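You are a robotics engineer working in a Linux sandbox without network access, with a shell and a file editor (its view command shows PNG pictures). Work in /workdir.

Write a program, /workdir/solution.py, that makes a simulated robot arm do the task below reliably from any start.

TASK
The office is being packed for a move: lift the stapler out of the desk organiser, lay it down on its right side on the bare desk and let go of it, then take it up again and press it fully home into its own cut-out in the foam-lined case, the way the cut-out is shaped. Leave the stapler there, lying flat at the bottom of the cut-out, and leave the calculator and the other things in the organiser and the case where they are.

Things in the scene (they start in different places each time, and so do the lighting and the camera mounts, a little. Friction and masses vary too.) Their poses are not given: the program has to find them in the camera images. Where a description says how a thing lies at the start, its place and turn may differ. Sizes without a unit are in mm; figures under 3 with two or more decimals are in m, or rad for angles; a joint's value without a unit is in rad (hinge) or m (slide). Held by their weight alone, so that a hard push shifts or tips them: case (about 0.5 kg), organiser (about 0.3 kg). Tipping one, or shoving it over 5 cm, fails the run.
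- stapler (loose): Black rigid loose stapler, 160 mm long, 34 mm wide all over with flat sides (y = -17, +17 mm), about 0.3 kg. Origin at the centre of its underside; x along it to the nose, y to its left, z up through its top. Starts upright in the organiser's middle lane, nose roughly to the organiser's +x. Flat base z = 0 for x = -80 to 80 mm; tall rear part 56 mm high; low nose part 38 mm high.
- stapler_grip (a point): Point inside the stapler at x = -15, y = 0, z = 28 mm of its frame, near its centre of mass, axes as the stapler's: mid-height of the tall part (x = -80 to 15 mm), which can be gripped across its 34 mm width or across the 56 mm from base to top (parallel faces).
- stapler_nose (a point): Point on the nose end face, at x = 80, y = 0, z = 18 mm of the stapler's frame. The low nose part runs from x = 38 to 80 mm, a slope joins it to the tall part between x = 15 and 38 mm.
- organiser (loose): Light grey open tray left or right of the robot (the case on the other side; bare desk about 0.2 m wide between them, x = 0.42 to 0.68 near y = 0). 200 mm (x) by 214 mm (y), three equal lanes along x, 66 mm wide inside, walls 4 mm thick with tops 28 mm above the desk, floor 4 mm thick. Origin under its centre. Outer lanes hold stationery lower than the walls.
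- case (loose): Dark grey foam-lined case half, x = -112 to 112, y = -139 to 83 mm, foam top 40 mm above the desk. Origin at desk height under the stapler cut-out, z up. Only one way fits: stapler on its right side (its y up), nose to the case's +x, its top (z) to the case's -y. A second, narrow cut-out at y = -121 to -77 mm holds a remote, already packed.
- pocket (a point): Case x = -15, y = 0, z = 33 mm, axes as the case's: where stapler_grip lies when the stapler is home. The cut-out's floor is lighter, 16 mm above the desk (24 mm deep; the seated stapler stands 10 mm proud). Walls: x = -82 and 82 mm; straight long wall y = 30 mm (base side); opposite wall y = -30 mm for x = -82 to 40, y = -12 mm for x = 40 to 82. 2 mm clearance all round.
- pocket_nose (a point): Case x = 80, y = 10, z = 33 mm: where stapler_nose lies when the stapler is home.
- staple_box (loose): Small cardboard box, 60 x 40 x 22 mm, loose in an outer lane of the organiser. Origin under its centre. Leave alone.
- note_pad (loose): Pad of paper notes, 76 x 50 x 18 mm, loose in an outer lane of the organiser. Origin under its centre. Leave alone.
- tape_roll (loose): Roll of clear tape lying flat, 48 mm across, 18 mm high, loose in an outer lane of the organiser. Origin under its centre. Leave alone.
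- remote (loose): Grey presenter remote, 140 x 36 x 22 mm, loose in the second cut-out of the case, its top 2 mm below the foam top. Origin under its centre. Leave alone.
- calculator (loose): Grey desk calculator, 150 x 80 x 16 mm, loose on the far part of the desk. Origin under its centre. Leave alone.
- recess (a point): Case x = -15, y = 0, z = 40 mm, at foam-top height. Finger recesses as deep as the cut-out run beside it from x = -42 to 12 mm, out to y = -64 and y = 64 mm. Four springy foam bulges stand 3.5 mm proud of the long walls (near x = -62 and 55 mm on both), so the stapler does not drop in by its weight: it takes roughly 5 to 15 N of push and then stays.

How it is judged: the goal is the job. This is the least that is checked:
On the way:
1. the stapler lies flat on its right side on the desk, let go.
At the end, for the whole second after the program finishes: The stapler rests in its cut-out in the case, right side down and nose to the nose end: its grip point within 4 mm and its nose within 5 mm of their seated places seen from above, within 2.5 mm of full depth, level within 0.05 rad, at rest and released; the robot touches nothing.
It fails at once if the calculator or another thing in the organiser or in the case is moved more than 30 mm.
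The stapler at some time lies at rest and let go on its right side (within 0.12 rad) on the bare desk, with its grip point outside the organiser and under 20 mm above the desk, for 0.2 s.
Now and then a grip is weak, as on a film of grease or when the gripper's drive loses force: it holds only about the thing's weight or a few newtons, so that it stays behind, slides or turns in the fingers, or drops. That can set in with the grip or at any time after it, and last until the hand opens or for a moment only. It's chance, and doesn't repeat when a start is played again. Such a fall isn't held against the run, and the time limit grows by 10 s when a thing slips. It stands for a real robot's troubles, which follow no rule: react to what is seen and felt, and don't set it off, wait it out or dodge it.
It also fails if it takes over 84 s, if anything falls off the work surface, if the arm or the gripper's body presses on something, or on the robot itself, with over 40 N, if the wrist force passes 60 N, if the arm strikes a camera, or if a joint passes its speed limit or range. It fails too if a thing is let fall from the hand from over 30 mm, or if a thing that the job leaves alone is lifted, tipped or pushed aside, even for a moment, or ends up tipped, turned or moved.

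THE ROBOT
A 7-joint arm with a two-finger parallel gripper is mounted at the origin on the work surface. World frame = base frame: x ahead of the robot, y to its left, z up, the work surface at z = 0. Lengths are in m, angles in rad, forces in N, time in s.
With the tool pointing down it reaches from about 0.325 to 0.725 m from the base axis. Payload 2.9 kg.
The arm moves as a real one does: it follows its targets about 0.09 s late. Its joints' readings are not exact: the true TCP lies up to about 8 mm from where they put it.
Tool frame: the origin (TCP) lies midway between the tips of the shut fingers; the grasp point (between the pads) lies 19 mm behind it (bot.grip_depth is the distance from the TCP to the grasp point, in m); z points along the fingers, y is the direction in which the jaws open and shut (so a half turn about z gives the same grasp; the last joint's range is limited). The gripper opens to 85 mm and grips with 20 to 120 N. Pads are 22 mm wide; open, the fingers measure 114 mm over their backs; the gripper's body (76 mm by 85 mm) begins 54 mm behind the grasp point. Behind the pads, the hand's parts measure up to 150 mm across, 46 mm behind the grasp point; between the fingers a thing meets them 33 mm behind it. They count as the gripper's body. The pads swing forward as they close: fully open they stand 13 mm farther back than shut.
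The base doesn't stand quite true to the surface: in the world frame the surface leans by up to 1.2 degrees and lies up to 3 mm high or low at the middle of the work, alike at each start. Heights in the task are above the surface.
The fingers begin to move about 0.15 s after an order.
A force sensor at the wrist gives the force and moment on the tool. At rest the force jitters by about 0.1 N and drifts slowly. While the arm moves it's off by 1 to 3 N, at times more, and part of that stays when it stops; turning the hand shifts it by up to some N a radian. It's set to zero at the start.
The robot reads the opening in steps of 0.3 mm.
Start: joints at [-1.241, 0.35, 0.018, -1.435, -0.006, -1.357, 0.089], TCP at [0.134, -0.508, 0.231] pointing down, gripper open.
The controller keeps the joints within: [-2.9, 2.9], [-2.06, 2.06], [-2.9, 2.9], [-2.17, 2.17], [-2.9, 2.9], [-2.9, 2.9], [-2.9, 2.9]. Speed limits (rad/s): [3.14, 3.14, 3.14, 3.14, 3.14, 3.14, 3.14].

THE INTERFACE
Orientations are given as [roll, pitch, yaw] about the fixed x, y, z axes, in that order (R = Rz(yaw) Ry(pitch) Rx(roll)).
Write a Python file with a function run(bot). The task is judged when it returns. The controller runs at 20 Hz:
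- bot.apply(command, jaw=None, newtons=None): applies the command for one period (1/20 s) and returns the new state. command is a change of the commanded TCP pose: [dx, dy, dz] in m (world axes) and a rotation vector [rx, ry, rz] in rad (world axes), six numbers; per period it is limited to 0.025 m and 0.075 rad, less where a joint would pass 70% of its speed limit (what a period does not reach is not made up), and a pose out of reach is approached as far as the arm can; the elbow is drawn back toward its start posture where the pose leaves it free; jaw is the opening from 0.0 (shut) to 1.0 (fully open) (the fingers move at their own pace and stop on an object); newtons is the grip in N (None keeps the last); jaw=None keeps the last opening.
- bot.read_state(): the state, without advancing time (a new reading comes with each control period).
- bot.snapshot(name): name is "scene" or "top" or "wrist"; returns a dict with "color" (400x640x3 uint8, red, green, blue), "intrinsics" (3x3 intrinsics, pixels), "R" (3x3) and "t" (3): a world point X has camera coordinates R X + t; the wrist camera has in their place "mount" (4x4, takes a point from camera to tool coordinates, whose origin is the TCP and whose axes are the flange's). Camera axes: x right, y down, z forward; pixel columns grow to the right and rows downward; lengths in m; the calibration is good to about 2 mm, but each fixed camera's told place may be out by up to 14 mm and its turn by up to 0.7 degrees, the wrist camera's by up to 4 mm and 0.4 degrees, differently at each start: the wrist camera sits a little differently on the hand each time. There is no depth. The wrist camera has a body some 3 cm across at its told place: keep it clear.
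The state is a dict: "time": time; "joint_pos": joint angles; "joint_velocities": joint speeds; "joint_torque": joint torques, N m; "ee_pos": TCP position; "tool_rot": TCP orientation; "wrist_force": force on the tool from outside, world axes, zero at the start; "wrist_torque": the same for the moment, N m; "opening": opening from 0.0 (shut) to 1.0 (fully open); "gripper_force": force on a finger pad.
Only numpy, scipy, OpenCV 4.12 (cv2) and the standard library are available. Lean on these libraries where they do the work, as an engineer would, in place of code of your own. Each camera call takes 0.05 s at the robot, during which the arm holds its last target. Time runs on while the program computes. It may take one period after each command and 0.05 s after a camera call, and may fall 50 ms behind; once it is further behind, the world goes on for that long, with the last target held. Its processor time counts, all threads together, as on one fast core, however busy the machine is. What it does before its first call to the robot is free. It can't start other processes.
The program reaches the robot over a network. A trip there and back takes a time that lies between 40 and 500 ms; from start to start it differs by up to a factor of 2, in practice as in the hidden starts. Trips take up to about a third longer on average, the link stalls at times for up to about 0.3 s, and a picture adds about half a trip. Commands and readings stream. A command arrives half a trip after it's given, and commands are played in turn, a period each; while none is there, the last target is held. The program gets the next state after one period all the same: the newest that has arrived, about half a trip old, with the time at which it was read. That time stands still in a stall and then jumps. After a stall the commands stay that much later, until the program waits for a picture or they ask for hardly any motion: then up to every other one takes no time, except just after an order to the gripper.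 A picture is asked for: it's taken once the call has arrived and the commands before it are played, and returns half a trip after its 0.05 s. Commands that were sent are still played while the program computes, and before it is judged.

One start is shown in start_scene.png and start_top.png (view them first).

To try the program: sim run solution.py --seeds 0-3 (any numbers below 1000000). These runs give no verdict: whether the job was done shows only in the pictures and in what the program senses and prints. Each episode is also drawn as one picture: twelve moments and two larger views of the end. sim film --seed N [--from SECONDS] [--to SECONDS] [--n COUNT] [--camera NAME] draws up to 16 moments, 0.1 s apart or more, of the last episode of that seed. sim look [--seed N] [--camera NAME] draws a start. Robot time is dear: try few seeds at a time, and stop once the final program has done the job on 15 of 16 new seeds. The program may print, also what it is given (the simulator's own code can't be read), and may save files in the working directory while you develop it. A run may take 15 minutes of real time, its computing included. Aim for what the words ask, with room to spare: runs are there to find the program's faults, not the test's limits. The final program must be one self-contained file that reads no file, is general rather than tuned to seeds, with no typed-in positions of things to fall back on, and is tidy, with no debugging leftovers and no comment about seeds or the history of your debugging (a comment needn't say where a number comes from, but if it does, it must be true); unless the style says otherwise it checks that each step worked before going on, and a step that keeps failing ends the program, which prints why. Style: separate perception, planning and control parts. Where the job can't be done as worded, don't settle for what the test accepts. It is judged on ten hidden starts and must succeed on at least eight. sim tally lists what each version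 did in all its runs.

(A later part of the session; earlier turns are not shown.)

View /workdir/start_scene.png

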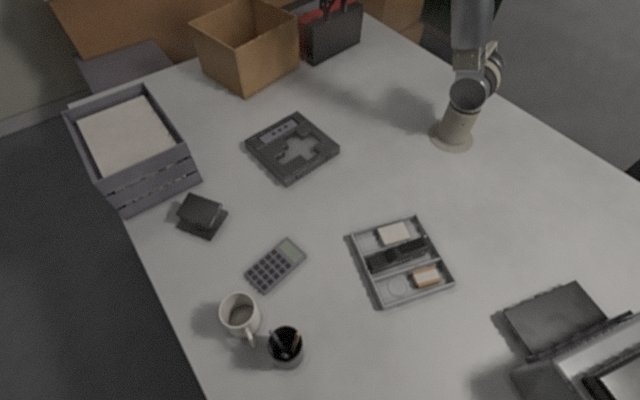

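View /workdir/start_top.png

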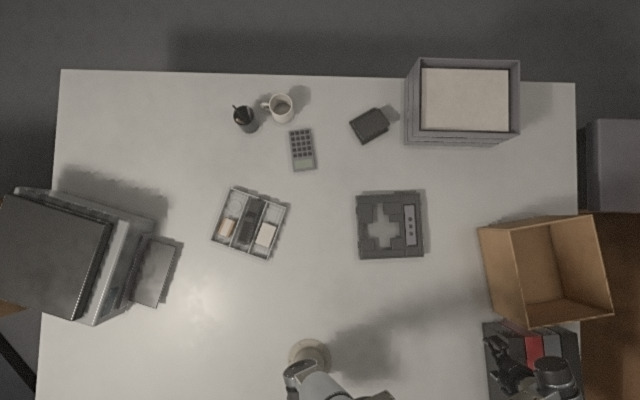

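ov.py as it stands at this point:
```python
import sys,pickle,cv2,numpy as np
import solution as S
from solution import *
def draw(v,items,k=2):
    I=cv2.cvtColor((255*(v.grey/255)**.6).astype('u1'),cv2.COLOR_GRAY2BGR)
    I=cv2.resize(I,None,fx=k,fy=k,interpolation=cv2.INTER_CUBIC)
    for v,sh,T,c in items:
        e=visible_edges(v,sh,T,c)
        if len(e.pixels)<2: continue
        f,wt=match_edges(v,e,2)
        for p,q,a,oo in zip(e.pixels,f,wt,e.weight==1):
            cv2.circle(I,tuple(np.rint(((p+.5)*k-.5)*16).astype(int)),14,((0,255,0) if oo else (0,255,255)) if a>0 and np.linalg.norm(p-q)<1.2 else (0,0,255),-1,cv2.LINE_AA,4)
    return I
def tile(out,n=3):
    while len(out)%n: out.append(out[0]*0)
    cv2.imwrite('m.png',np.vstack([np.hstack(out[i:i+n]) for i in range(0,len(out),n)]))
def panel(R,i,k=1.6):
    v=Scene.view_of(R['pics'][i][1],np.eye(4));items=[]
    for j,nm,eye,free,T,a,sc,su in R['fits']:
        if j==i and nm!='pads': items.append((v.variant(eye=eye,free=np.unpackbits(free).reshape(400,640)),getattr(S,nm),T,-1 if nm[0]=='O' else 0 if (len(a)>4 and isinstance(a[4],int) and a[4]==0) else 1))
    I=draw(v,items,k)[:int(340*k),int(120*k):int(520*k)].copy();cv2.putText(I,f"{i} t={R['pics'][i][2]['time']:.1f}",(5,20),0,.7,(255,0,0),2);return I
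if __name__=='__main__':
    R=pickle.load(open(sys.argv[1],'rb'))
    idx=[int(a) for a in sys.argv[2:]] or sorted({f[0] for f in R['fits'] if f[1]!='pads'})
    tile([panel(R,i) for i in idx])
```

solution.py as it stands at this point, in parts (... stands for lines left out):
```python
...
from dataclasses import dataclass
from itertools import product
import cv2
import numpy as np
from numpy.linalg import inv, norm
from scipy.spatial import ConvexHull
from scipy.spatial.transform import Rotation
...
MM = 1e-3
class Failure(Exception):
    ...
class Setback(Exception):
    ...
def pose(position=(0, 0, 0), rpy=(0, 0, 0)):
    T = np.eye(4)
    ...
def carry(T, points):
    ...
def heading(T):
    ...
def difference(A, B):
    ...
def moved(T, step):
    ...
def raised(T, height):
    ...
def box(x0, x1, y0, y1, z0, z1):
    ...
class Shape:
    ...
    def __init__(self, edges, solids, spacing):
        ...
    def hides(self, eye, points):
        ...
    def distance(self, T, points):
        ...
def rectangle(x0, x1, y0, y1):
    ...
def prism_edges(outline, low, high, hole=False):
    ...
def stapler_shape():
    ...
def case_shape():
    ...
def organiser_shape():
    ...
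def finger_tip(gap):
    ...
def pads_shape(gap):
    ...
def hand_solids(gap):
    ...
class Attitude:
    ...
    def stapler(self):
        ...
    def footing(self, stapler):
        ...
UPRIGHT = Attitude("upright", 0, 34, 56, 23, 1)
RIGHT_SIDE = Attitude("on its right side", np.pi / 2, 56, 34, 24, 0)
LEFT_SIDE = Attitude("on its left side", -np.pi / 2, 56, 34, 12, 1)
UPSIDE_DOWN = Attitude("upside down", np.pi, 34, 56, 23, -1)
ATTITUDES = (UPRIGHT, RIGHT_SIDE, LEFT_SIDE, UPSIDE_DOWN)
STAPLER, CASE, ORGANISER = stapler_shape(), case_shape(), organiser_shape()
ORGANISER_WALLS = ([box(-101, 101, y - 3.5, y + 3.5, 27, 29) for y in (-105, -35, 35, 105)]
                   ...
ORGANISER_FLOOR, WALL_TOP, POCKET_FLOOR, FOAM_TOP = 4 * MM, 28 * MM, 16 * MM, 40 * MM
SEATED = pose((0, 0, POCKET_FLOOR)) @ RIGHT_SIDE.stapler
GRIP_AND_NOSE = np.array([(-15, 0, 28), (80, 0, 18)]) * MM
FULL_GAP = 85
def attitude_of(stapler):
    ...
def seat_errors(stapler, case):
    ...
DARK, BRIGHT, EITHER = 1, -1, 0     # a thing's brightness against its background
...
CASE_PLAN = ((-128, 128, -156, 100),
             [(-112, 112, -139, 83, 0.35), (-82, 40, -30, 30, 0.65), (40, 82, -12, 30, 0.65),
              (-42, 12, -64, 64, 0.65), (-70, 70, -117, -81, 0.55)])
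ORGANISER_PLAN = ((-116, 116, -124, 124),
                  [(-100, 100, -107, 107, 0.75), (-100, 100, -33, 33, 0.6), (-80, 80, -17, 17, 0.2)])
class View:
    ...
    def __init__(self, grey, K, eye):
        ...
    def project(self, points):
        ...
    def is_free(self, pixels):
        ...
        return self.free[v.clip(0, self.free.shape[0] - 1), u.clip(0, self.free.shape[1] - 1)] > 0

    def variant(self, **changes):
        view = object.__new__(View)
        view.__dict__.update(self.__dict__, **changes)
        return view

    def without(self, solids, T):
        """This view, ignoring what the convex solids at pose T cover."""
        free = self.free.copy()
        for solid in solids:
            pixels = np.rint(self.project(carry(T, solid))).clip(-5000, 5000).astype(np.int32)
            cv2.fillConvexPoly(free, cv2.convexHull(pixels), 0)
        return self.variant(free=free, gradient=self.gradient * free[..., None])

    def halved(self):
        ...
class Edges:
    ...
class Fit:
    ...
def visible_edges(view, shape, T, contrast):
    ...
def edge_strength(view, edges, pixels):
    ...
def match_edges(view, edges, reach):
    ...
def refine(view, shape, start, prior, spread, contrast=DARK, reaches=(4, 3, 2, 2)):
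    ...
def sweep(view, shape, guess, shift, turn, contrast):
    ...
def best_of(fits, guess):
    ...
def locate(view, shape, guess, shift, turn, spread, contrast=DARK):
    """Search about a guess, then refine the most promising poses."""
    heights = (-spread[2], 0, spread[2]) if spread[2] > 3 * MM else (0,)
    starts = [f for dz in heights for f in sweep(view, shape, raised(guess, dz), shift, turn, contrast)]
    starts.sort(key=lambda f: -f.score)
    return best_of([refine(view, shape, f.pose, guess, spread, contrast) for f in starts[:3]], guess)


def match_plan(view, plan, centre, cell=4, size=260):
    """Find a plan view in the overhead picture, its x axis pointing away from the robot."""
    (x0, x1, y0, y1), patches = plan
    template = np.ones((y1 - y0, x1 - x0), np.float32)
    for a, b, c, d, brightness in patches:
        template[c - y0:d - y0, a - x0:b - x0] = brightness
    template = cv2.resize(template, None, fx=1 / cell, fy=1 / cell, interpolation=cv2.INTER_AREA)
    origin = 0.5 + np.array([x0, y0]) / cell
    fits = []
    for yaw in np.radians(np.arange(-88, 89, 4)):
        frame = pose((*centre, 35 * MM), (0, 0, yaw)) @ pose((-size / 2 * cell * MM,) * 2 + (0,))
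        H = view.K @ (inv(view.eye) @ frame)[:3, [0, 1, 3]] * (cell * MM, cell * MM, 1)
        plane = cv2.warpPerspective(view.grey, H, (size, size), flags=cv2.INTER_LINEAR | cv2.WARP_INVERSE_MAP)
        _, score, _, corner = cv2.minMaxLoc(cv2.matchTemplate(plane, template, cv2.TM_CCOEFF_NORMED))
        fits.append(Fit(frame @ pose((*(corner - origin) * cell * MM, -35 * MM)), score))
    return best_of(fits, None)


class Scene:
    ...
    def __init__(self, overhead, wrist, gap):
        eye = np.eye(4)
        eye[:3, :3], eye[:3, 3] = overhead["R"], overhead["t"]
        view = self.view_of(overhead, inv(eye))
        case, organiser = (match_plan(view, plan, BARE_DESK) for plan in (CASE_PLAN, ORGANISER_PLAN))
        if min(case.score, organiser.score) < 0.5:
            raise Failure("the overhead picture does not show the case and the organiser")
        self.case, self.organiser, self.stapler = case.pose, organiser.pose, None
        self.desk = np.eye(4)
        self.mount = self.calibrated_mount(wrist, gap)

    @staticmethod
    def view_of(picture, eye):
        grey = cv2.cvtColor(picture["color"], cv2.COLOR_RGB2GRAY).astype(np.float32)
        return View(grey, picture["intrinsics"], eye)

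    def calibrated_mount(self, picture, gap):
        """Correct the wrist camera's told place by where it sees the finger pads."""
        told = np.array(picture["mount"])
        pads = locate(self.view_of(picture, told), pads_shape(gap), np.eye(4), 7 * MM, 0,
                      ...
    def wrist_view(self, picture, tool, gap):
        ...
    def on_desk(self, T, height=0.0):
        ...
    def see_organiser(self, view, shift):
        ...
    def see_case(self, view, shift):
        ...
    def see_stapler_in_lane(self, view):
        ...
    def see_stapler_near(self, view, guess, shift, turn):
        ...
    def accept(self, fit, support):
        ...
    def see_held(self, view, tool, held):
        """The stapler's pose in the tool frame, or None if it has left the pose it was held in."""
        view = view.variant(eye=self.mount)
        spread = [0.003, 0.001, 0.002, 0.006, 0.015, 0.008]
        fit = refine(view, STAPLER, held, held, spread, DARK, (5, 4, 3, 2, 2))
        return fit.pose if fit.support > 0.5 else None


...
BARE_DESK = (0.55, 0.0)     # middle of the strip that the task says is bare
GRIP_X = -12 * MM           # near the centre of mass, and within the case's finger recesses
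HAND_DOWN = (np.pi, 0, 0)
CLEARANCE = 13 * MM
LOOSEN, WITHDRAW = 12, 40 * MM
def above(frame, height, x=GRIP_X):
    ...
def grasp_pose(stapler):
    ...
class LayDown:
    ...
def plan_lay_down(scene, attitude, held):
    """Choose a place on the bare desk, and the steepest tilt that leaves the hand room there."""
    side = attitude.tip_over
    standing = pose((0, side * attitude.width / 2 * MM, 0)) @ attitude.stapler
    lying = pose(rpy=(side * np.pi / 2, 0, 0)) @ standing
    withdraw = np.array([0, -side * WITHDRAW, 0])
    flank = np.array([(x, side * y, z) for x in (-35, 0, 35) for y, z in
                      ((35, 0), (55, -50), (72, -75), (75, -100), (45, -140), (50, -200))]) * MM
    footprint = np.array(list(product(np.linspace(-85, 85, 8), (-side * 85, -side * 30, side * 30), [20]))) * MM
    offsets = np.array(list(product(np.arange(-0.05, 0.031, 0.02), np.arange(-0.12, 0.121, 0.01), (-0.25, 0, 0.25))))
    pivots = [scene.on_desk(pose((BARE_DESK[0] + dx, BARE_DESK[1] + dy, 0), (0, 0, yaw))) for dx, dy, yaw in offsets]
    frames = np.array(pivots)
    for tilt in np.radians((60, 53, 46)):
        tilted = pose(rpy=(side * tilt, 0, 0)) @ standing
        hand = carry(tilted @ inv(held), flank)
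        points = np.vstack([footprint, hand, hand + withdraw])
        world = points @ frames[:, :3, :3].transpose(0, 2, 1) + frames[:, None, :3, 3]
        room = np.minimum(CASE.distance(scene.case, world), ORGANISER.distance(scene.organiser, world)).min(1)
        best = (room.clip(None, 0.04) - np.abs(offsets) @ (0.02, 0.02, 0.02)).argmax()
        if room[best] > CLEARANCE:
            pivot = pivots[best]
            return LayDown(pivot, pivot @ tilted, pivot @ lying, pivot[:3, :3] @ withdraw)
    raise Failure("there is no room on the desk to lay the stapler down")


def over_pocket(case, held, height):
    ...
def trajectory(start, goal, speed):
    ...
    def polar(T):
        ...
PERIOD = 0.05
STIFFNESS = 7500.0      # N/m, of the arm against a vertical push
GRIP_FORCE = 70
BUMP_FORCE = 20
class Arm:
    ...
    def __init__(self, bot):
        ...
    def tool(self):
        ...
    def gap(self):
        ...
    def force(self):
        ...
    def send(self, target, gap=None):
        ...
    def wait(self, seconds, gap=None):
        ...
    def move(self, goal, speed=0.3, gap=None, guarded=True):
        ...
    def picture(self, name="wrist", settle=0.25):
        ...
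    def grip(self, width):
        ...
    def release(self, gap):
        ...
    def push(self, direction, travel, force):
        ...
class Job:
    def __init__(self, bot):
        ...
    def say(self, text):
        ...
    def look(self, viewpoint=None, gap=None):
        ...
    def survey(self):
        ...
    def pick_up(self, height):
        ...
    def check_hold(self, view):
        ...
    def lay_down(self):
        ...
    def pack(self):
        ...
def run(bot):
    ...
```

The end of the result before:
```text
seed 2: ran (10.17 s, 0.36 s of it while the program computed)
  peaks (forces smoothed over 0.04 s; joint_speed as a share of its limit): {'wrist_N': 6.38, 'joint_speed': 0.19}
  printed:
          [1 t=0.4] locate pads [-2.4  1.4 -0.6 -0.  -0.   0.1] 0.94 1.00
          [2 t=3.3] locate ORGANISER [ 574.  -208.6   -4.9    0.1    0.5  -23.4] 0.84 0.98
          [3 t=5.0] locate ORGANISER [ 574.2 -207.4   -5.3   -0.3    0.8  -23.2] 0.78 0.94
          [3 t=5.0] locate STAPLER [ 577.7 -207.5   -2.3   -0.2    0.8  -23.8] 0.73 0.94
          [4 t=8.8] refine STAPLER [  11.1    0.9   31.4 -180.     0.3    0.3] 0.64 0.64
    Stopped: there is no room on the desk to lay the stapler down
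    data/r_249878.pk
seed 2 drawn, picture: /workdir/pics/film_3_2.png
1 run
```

```bash
cd /workdir; for s in $(seq 5 24); do sim look --seed $s --camera top; done >/dev/null; python3 -c "
import cv2,numpy as np
I=[cv2.resize(cv2.imread(f'pics/look_{i}.png')[80:380,170:490],None,fx=1.2,fy=1.2,interpolation=cv2.INTER_CUBIC) for i in range(6,26)]
cv2.imwrite('m2.png',np.vstack([np.hstack(I[i:i+5]) for i in range(0,20,5)]))"; python3 ov.py data/r_249878.pk
```

View /workdir/m2.png

View /workdir/m.png

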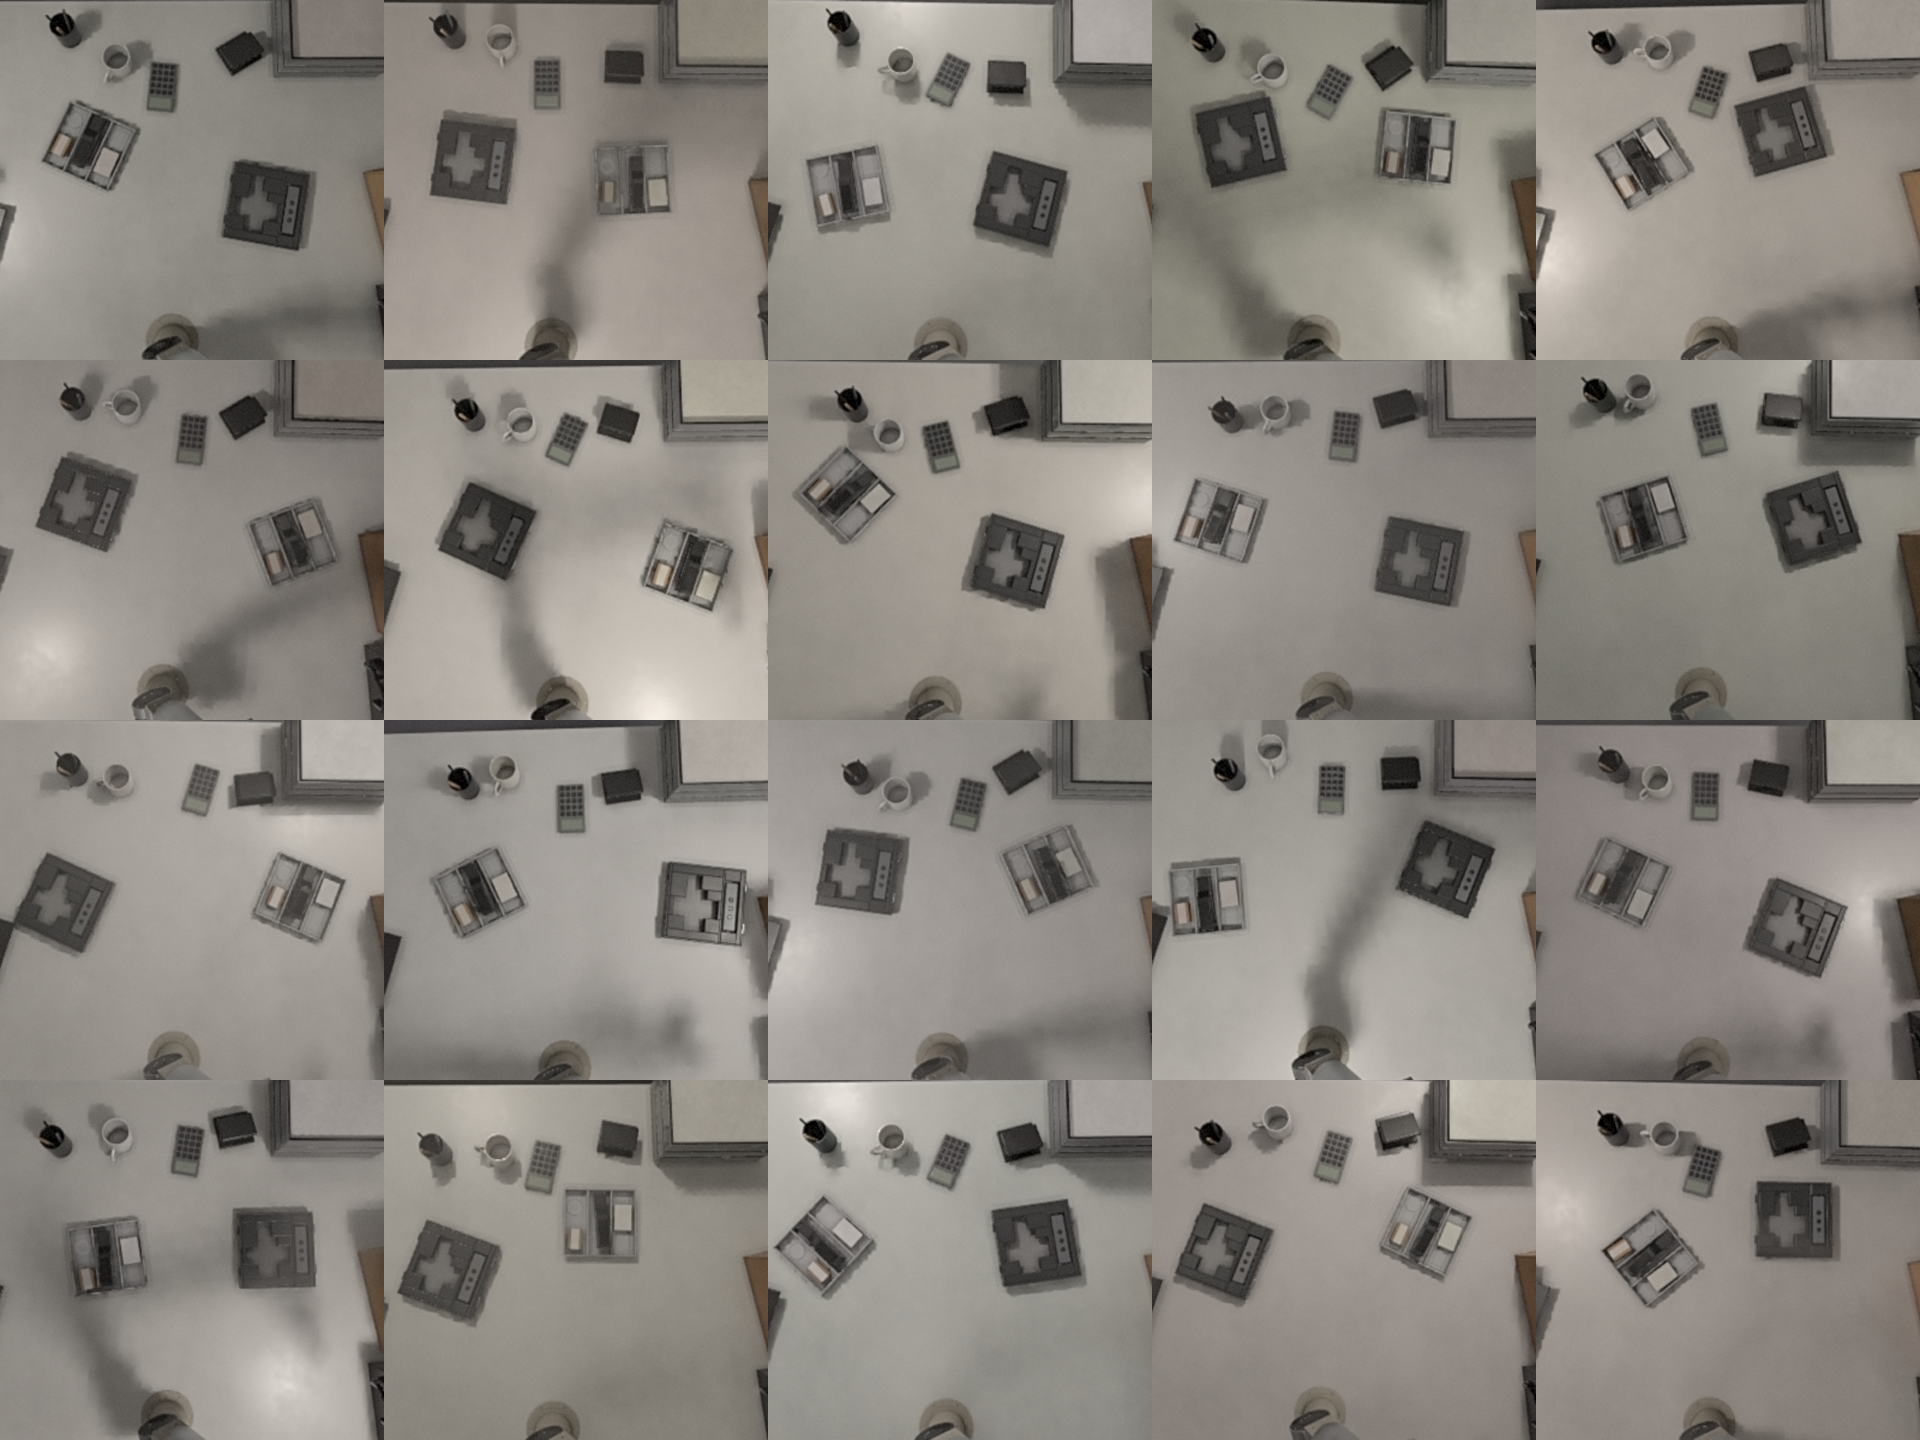

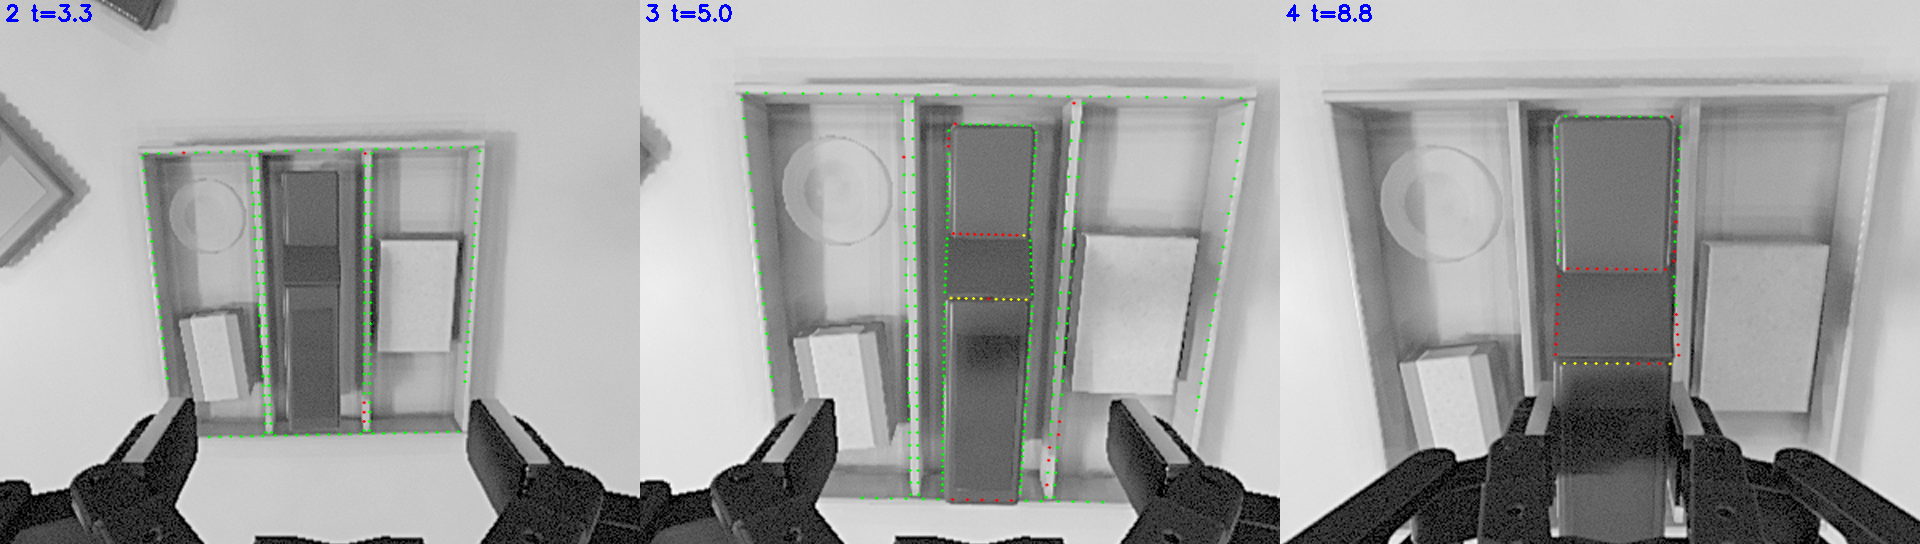

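```bash
cd /workdir; python3 - <<'E'
s=open('solution.py').read()
s=s.replace('''        self.mount = self.calibrated_mount(wrist, gap)
''','''        self.mount = self.calibrated_mount(wrist, gap)
        self.overhead = view
        others = view.without(CASE.solids, self.case, 12).without(ORGANISER.solids, self.organiser, 12)
        plain = (norm(others.gradient, axis=2) < 0.3).astype(np.uint8)
        self.plain = cv2.distanceTransform(plain, cv2.DIST_L2, 5) * view.eye[2, 3] / view.K[0, 0]

    def clutter_distance(self, points):
        """How far points lie from anything but the case and the organiser, seen from overhead."""
        pixels = self.overhead.project(points.reshape(-1, 3) * (1, 1, 0)).reshape(*points.shape[:2], 2)
        return cv2.remap(self.plain.astype(np.float32), pixels.astype(np.float32), None, cv2.INTER_LINEAR)
''')
s=s.replace('''    def without(self, solids, T):
        """This view, ignoring what the convex solids at pose T cover."""''','''    def without(self, solids, T, margin=0):
        """This view, ignoring what the convex solids at pose T cover, and a margin in pixels."""''')
s=s.replace('''            cv2.fillConvexPoly(free, cv2.convexHull(pixels), 0)
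''','''            cv2.fillConvexPoly(free, cv2.convexHull(pixels), 0)
            cv2.polylines(free, [cv2.convexHull(pixels)], True, 0, 2 * margin + 1)
''')
a=s.index("    offsets = np.array(list(product(np.arange(-0.05");b=s.index('    raise Failure("there is no room')
s=s[:a]+'''    offsets = np.array(list(product(np.arange(-0.17, 0.041, 0.03), np.arange(-0.15, 0.151, 0.015),
                                    np.linspace(-0.6, 0.6, 5))))
    pivots = np.tile(np.eye(4), (len(offsets), 1, 1))
    pivots[:, :2, 3] = offsets[:, :2]
    pivots[:, :3, :3] = Rotation.from_euler("z", offsets[:, 2]).as_matrix()
    pivots = scene.on_desk(pose((*BARE_DESK, 0))) @ pivots
    for tilt in np.radians((60, 53, 46)):
        tilted = pose(rpy=(side * tilt, 0, 0)) @ standing
        hand = carry(tilted @ inv(held), flank)
        points = np.vstack([footprint, hand, hand + withdraw])
        world = points @ pivots[:, :3, :3].transpose(0, 2, 1) + pivots[:, None, :3, 3]
        room = np.min([CASE.distance(scene.case, world), ORGANISER.distance(scene.organiser, world),
                       scene.clutter_distance(world) - 0.025], axis=(0, 2))
        cost = np.abs(offsets + (0.04, 0, 0)) @ (0.08, 0.04, 0.015)
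        best = (room.clip(None, 0.04) - cost).argmax()
        if room[best] > 1.5 * CLEARANCE:
            pivot = pivots[best]
            return LayDown(pivot, pivot @ tilted, pivot @ lying, pivot[:3, :3] @ withdraw)
'''+s[b:]
s=s.replace("spread, DARK, (5, 4, 3, 2, 2))","spread, EITHER, (4, 3, 2, 2))")
open('solution.py','w').write(s)
E
cat > t4.py <<'E'
from solution import *
import pickle,time
np.set_printoptions(precision=2,suppress=True)
R=pickle.load(open('data/r_249878.pk','rb'))
out=[]
for i in range(2,26):
    top=dict(R['pics'][0][1]);top['color']=cv2.imread(f'pics/look_{i}.png')[...,::-1].copy()
    sc=Scene(top,R['pics'][1][1],85)
    v=sc.overhead
    m=[match_plan(v,p,BARE_DESK).score for p in (CASE_PLAN,ORGANISER_PLAN)]
    held=inv(grasp_pose(np.eye(4)));t=time.time();p=plan_lay_down(sc,UPRIGHT,held)
    print(i,np.array(m),p.pivot[:2,3],round(heading(p.pivot),2),Rotation.from_matrix((inv(p.pivot)@p.tilted)[:3,:3]).magnitude().round(2),round(time.time()-t,2))
    I=top['color'][...,::-1].copy();I[sc.plain==0]=(0,0,255)
    for sol,T,c in((CASE.solids[0],sc.case,(0,255,0)),(ORGANISER.solids[0],sc.organiser,(0,255,255)),(box(-80,80,-17,17,0,56),p.lying,(255,0,0)),(box(-35,35,-40,75,-200,0),p.tilted@inv(held),(255,0,255))):
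        cv2.polylines(I,[cv2.convexHull(v.project(carry(T,sol)).astype('i4'))],True,c)
    out.append(I[80:380,170:490])
cv2.imwrite('m.png',np.vstack([np.hstack(out[i:i+6]) for i in range(0,24,6)]))
E
python3 t4.py
```

View /workdir/m.png

```text
Traceback (most recent call last):
  File "/workdir/t4.py", line 12, in <module>
    print(i,np.array(m),p.pivot[:2,3],round(heading(p.pivot),2),Rotation.from_matrix((inv(p.pivot)@p.tilted)[:3,:3]).magnitude().round(2),round(time.time()-t,2))
                                                                ^^^^^^^^^^^^^^^^^^^^^^^^^^^^^^^^^^^^^^^^^^^^^^^^^^^^^^^^^^^^^^^^^^^^^^
AttributeError: 'float' object has no attribute 'round'
```

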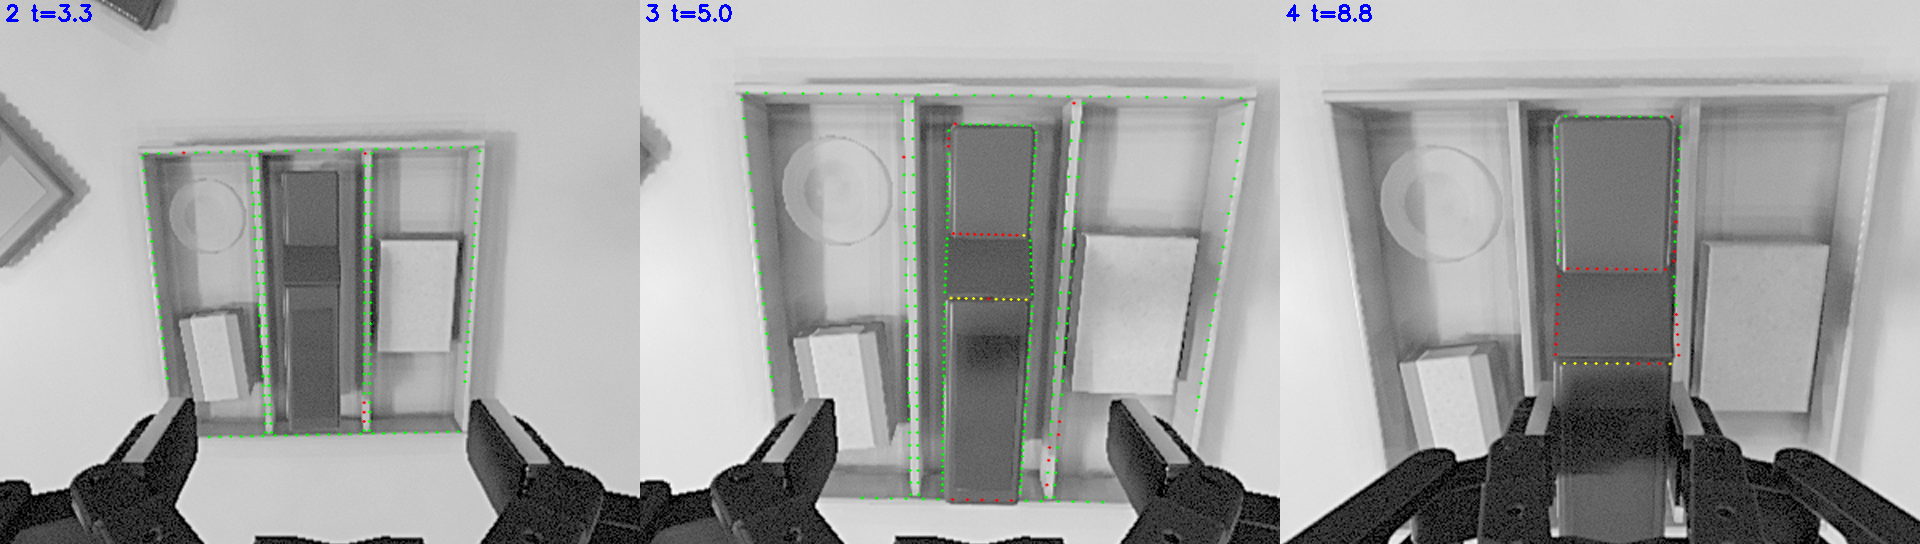

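```bash
cd /workdir; sed -i 's/.magnitude().round(2)/.magnitude().__round__(2)/' t4.py; python3 t4.py
```

View /workdir/m.png

```text
2 [0.84 0.75] [0.47 0.07] 0.0 1.05 0.01
3 [0.8  0.75] [ 0.38 -0.03] 0.0 1.05 0.01
4 [0.65 0.72] [ 0.5  -0.02] 0.0 1.05 0.01
5 [0.83 0.68] [0.41 0.03] 0.0 1.05 0.01
6 [0.8  0.64] [0.47 0.06] 0.0 1.05 0.01
7 [0.82 0.67] [0.38 0.07] -0.3 1.05 0.01
8 [0.73 0.72] [0.53 0.09] 0.3 1.05 0.01
9 [0.8  0.66] [ 0.38 -0.  ] 0.0 1.05 0.01
10 [0.86 0.67] [ 0.38 -0.02] 0.0 1.05 0.01
11 [0.81 0.71] [ 0.5 -0. ] 0.0 1.05 0.01
12 [0.88 0.63] [0.38 0.03] -0.6 1.05 0.01
13 [0.73 0.69] [0.41 0.13] 0.0 1.05 0.01
14 [0.83 0.63] [0.5  0.06] 0.0 1.05 0.01
15 [0.65 0.7 ] [ 0.41 -0.03] -0.3 1.05 0.01
16 [0.85 0.63] [ 0.5 -0. ] 0.0 1.05 0.01
Traceback (most recent call last):
  File "/workdir/t4.py", line 8, in <module>
    sc=Scene(top,R['pics'][1][1],85)
  File "/workdir/solution.py", line 405, in __init__
    raise Failure("the overhead picture does not show the case and the organiser")
solution.Failure: the overhead picture does not show the case and the organiser
```

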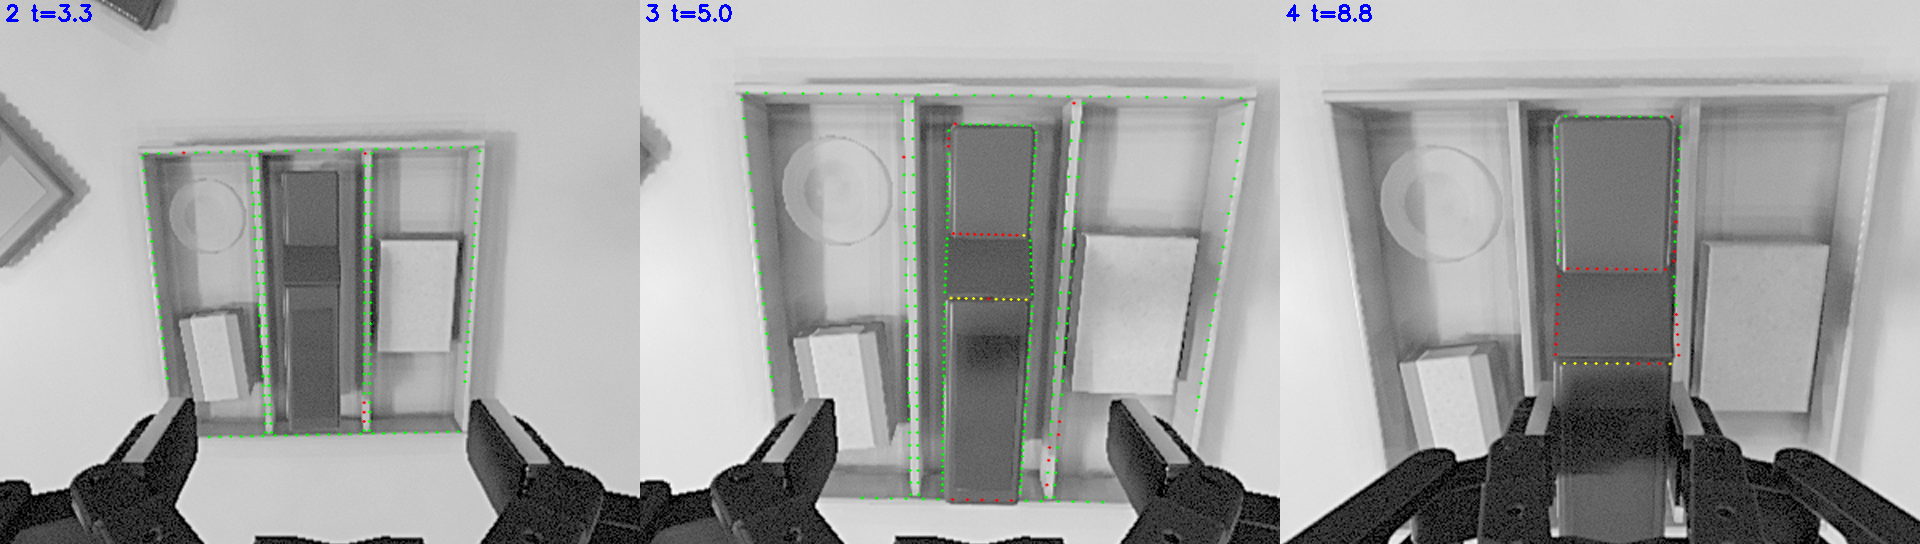

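```bash
cd /workdir; python3 - <<'E'
s=open('solution.py').read()
s=s.replace("cell=4, size=260","cell=4, size=320")
s=s.replace('''        _, score, _, corner = cv2.minMaxLoc(cv2.matchTemplate(plane, template, cv2.TM_CCOEFF_NORMED))
        fits.append(Fit(frame @ pose((*(corner - origin) * cell * MM, -35 * MM)), score))
''','''        scores = cv2.matchTemplate(plane, template, cv2.TM_CCOEFF_NORMED)
        rows, columns = np.ogrid[:scores.shape[0], :scores.shape[1]]
        base = inv(frame)[:2, 3] / (cell * MM) + origin
        radius = np.hypot(columns - base[0], rows - base[1]) * cell * MM
        _, score, _, corner = cv2.minMaxLoc(scores, ((radius > 0.3) & (radius < 0.76)).astype(np.uint8))
        fits.append(Fit(frame @ pose((*(corner - origin) * cell * MM, -35 * MM)), score))
''').replace('"""Find a plan view in the overhead picture, its x axis pointing away from the robot."""','"""Find a plan view in the overhead picture, within reach, its x axis away from the robot."""')
open('solution.py','w').write(s)
E
python3 t4.py
```

```text
2 [0.84 0.75] [0.47 0.07] 0.0 1.05 0.01
3 [0.8  0.75] [ 0.38 -0.03] 0.0 1.05 0.01
4 [0.77 0.7 ] [ 0.5  -0.02] 0.0 1.05 0.01
5 [0.83 0.68] [0.41 0.03] 0.0 1.05 0.01
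6 [0.8  0.67] [0.47 0.04] -0.3 1.05 0.01
7 [0.82 0.67] [0.38 0.07] -0.3 1.05 0.01
8 [0.73 0.72] [0.53 0.09] 0.3 1.05 0.01
9 [0.8  0.66] [ 0.38 -0.  ] 0.0 1.05 0.01
10 [0.86 0.67] [ 0.38 -0.02] 0.0 1.05 0.01
11 [0.81 0.71] [ 0.5 -0. ] 0.0 1.05 0.01
12 [0.88 0.65] [ 0.5  -0.03] 0.0 1.05 0.01
13 [0.73 0.69] [0.41 0.13] 0.0 1.05 0.01
14 [0.83 0.64] [0.5  0.06] 0.0 1.05 0.01
15 [0.65 0.67] [ 0.44 -0.02] -0.3 1.05 0.01
16 [0.85 0.63] [ 0.5 -0. ] 0.0 1.05 0.01
17 [0.62 0.77] [ 0.5 -0. ] 0.0 1.05 0.01
18 [0.74 0.7 ] [ 0.5 -0. ] 0.0 1.05 0.01
19 [0.77 0.74] [0.5  0.01] 0.0 1.05 0.01
20 [0.63 0.7 ] [ 0.53 -0.  ] 0.6 1.05 0.01
21 [0.7 0.7] [ 0.38 -0.  ] -0.3 1.05 0.01
22 [0.72 0.69] [0.41 0.09] 0.0 1.05 0.01
23 [0.7  0.69] [0.5  0.06] 0.0 1.05 0.01
24 [0.83 0.68] [0.5  0.07] 0.0 1.05 0.01
25 [0.81 0.66] [ 0.38 -0.08] -0.3 1.05 0.01
```

View /workdir/m.png

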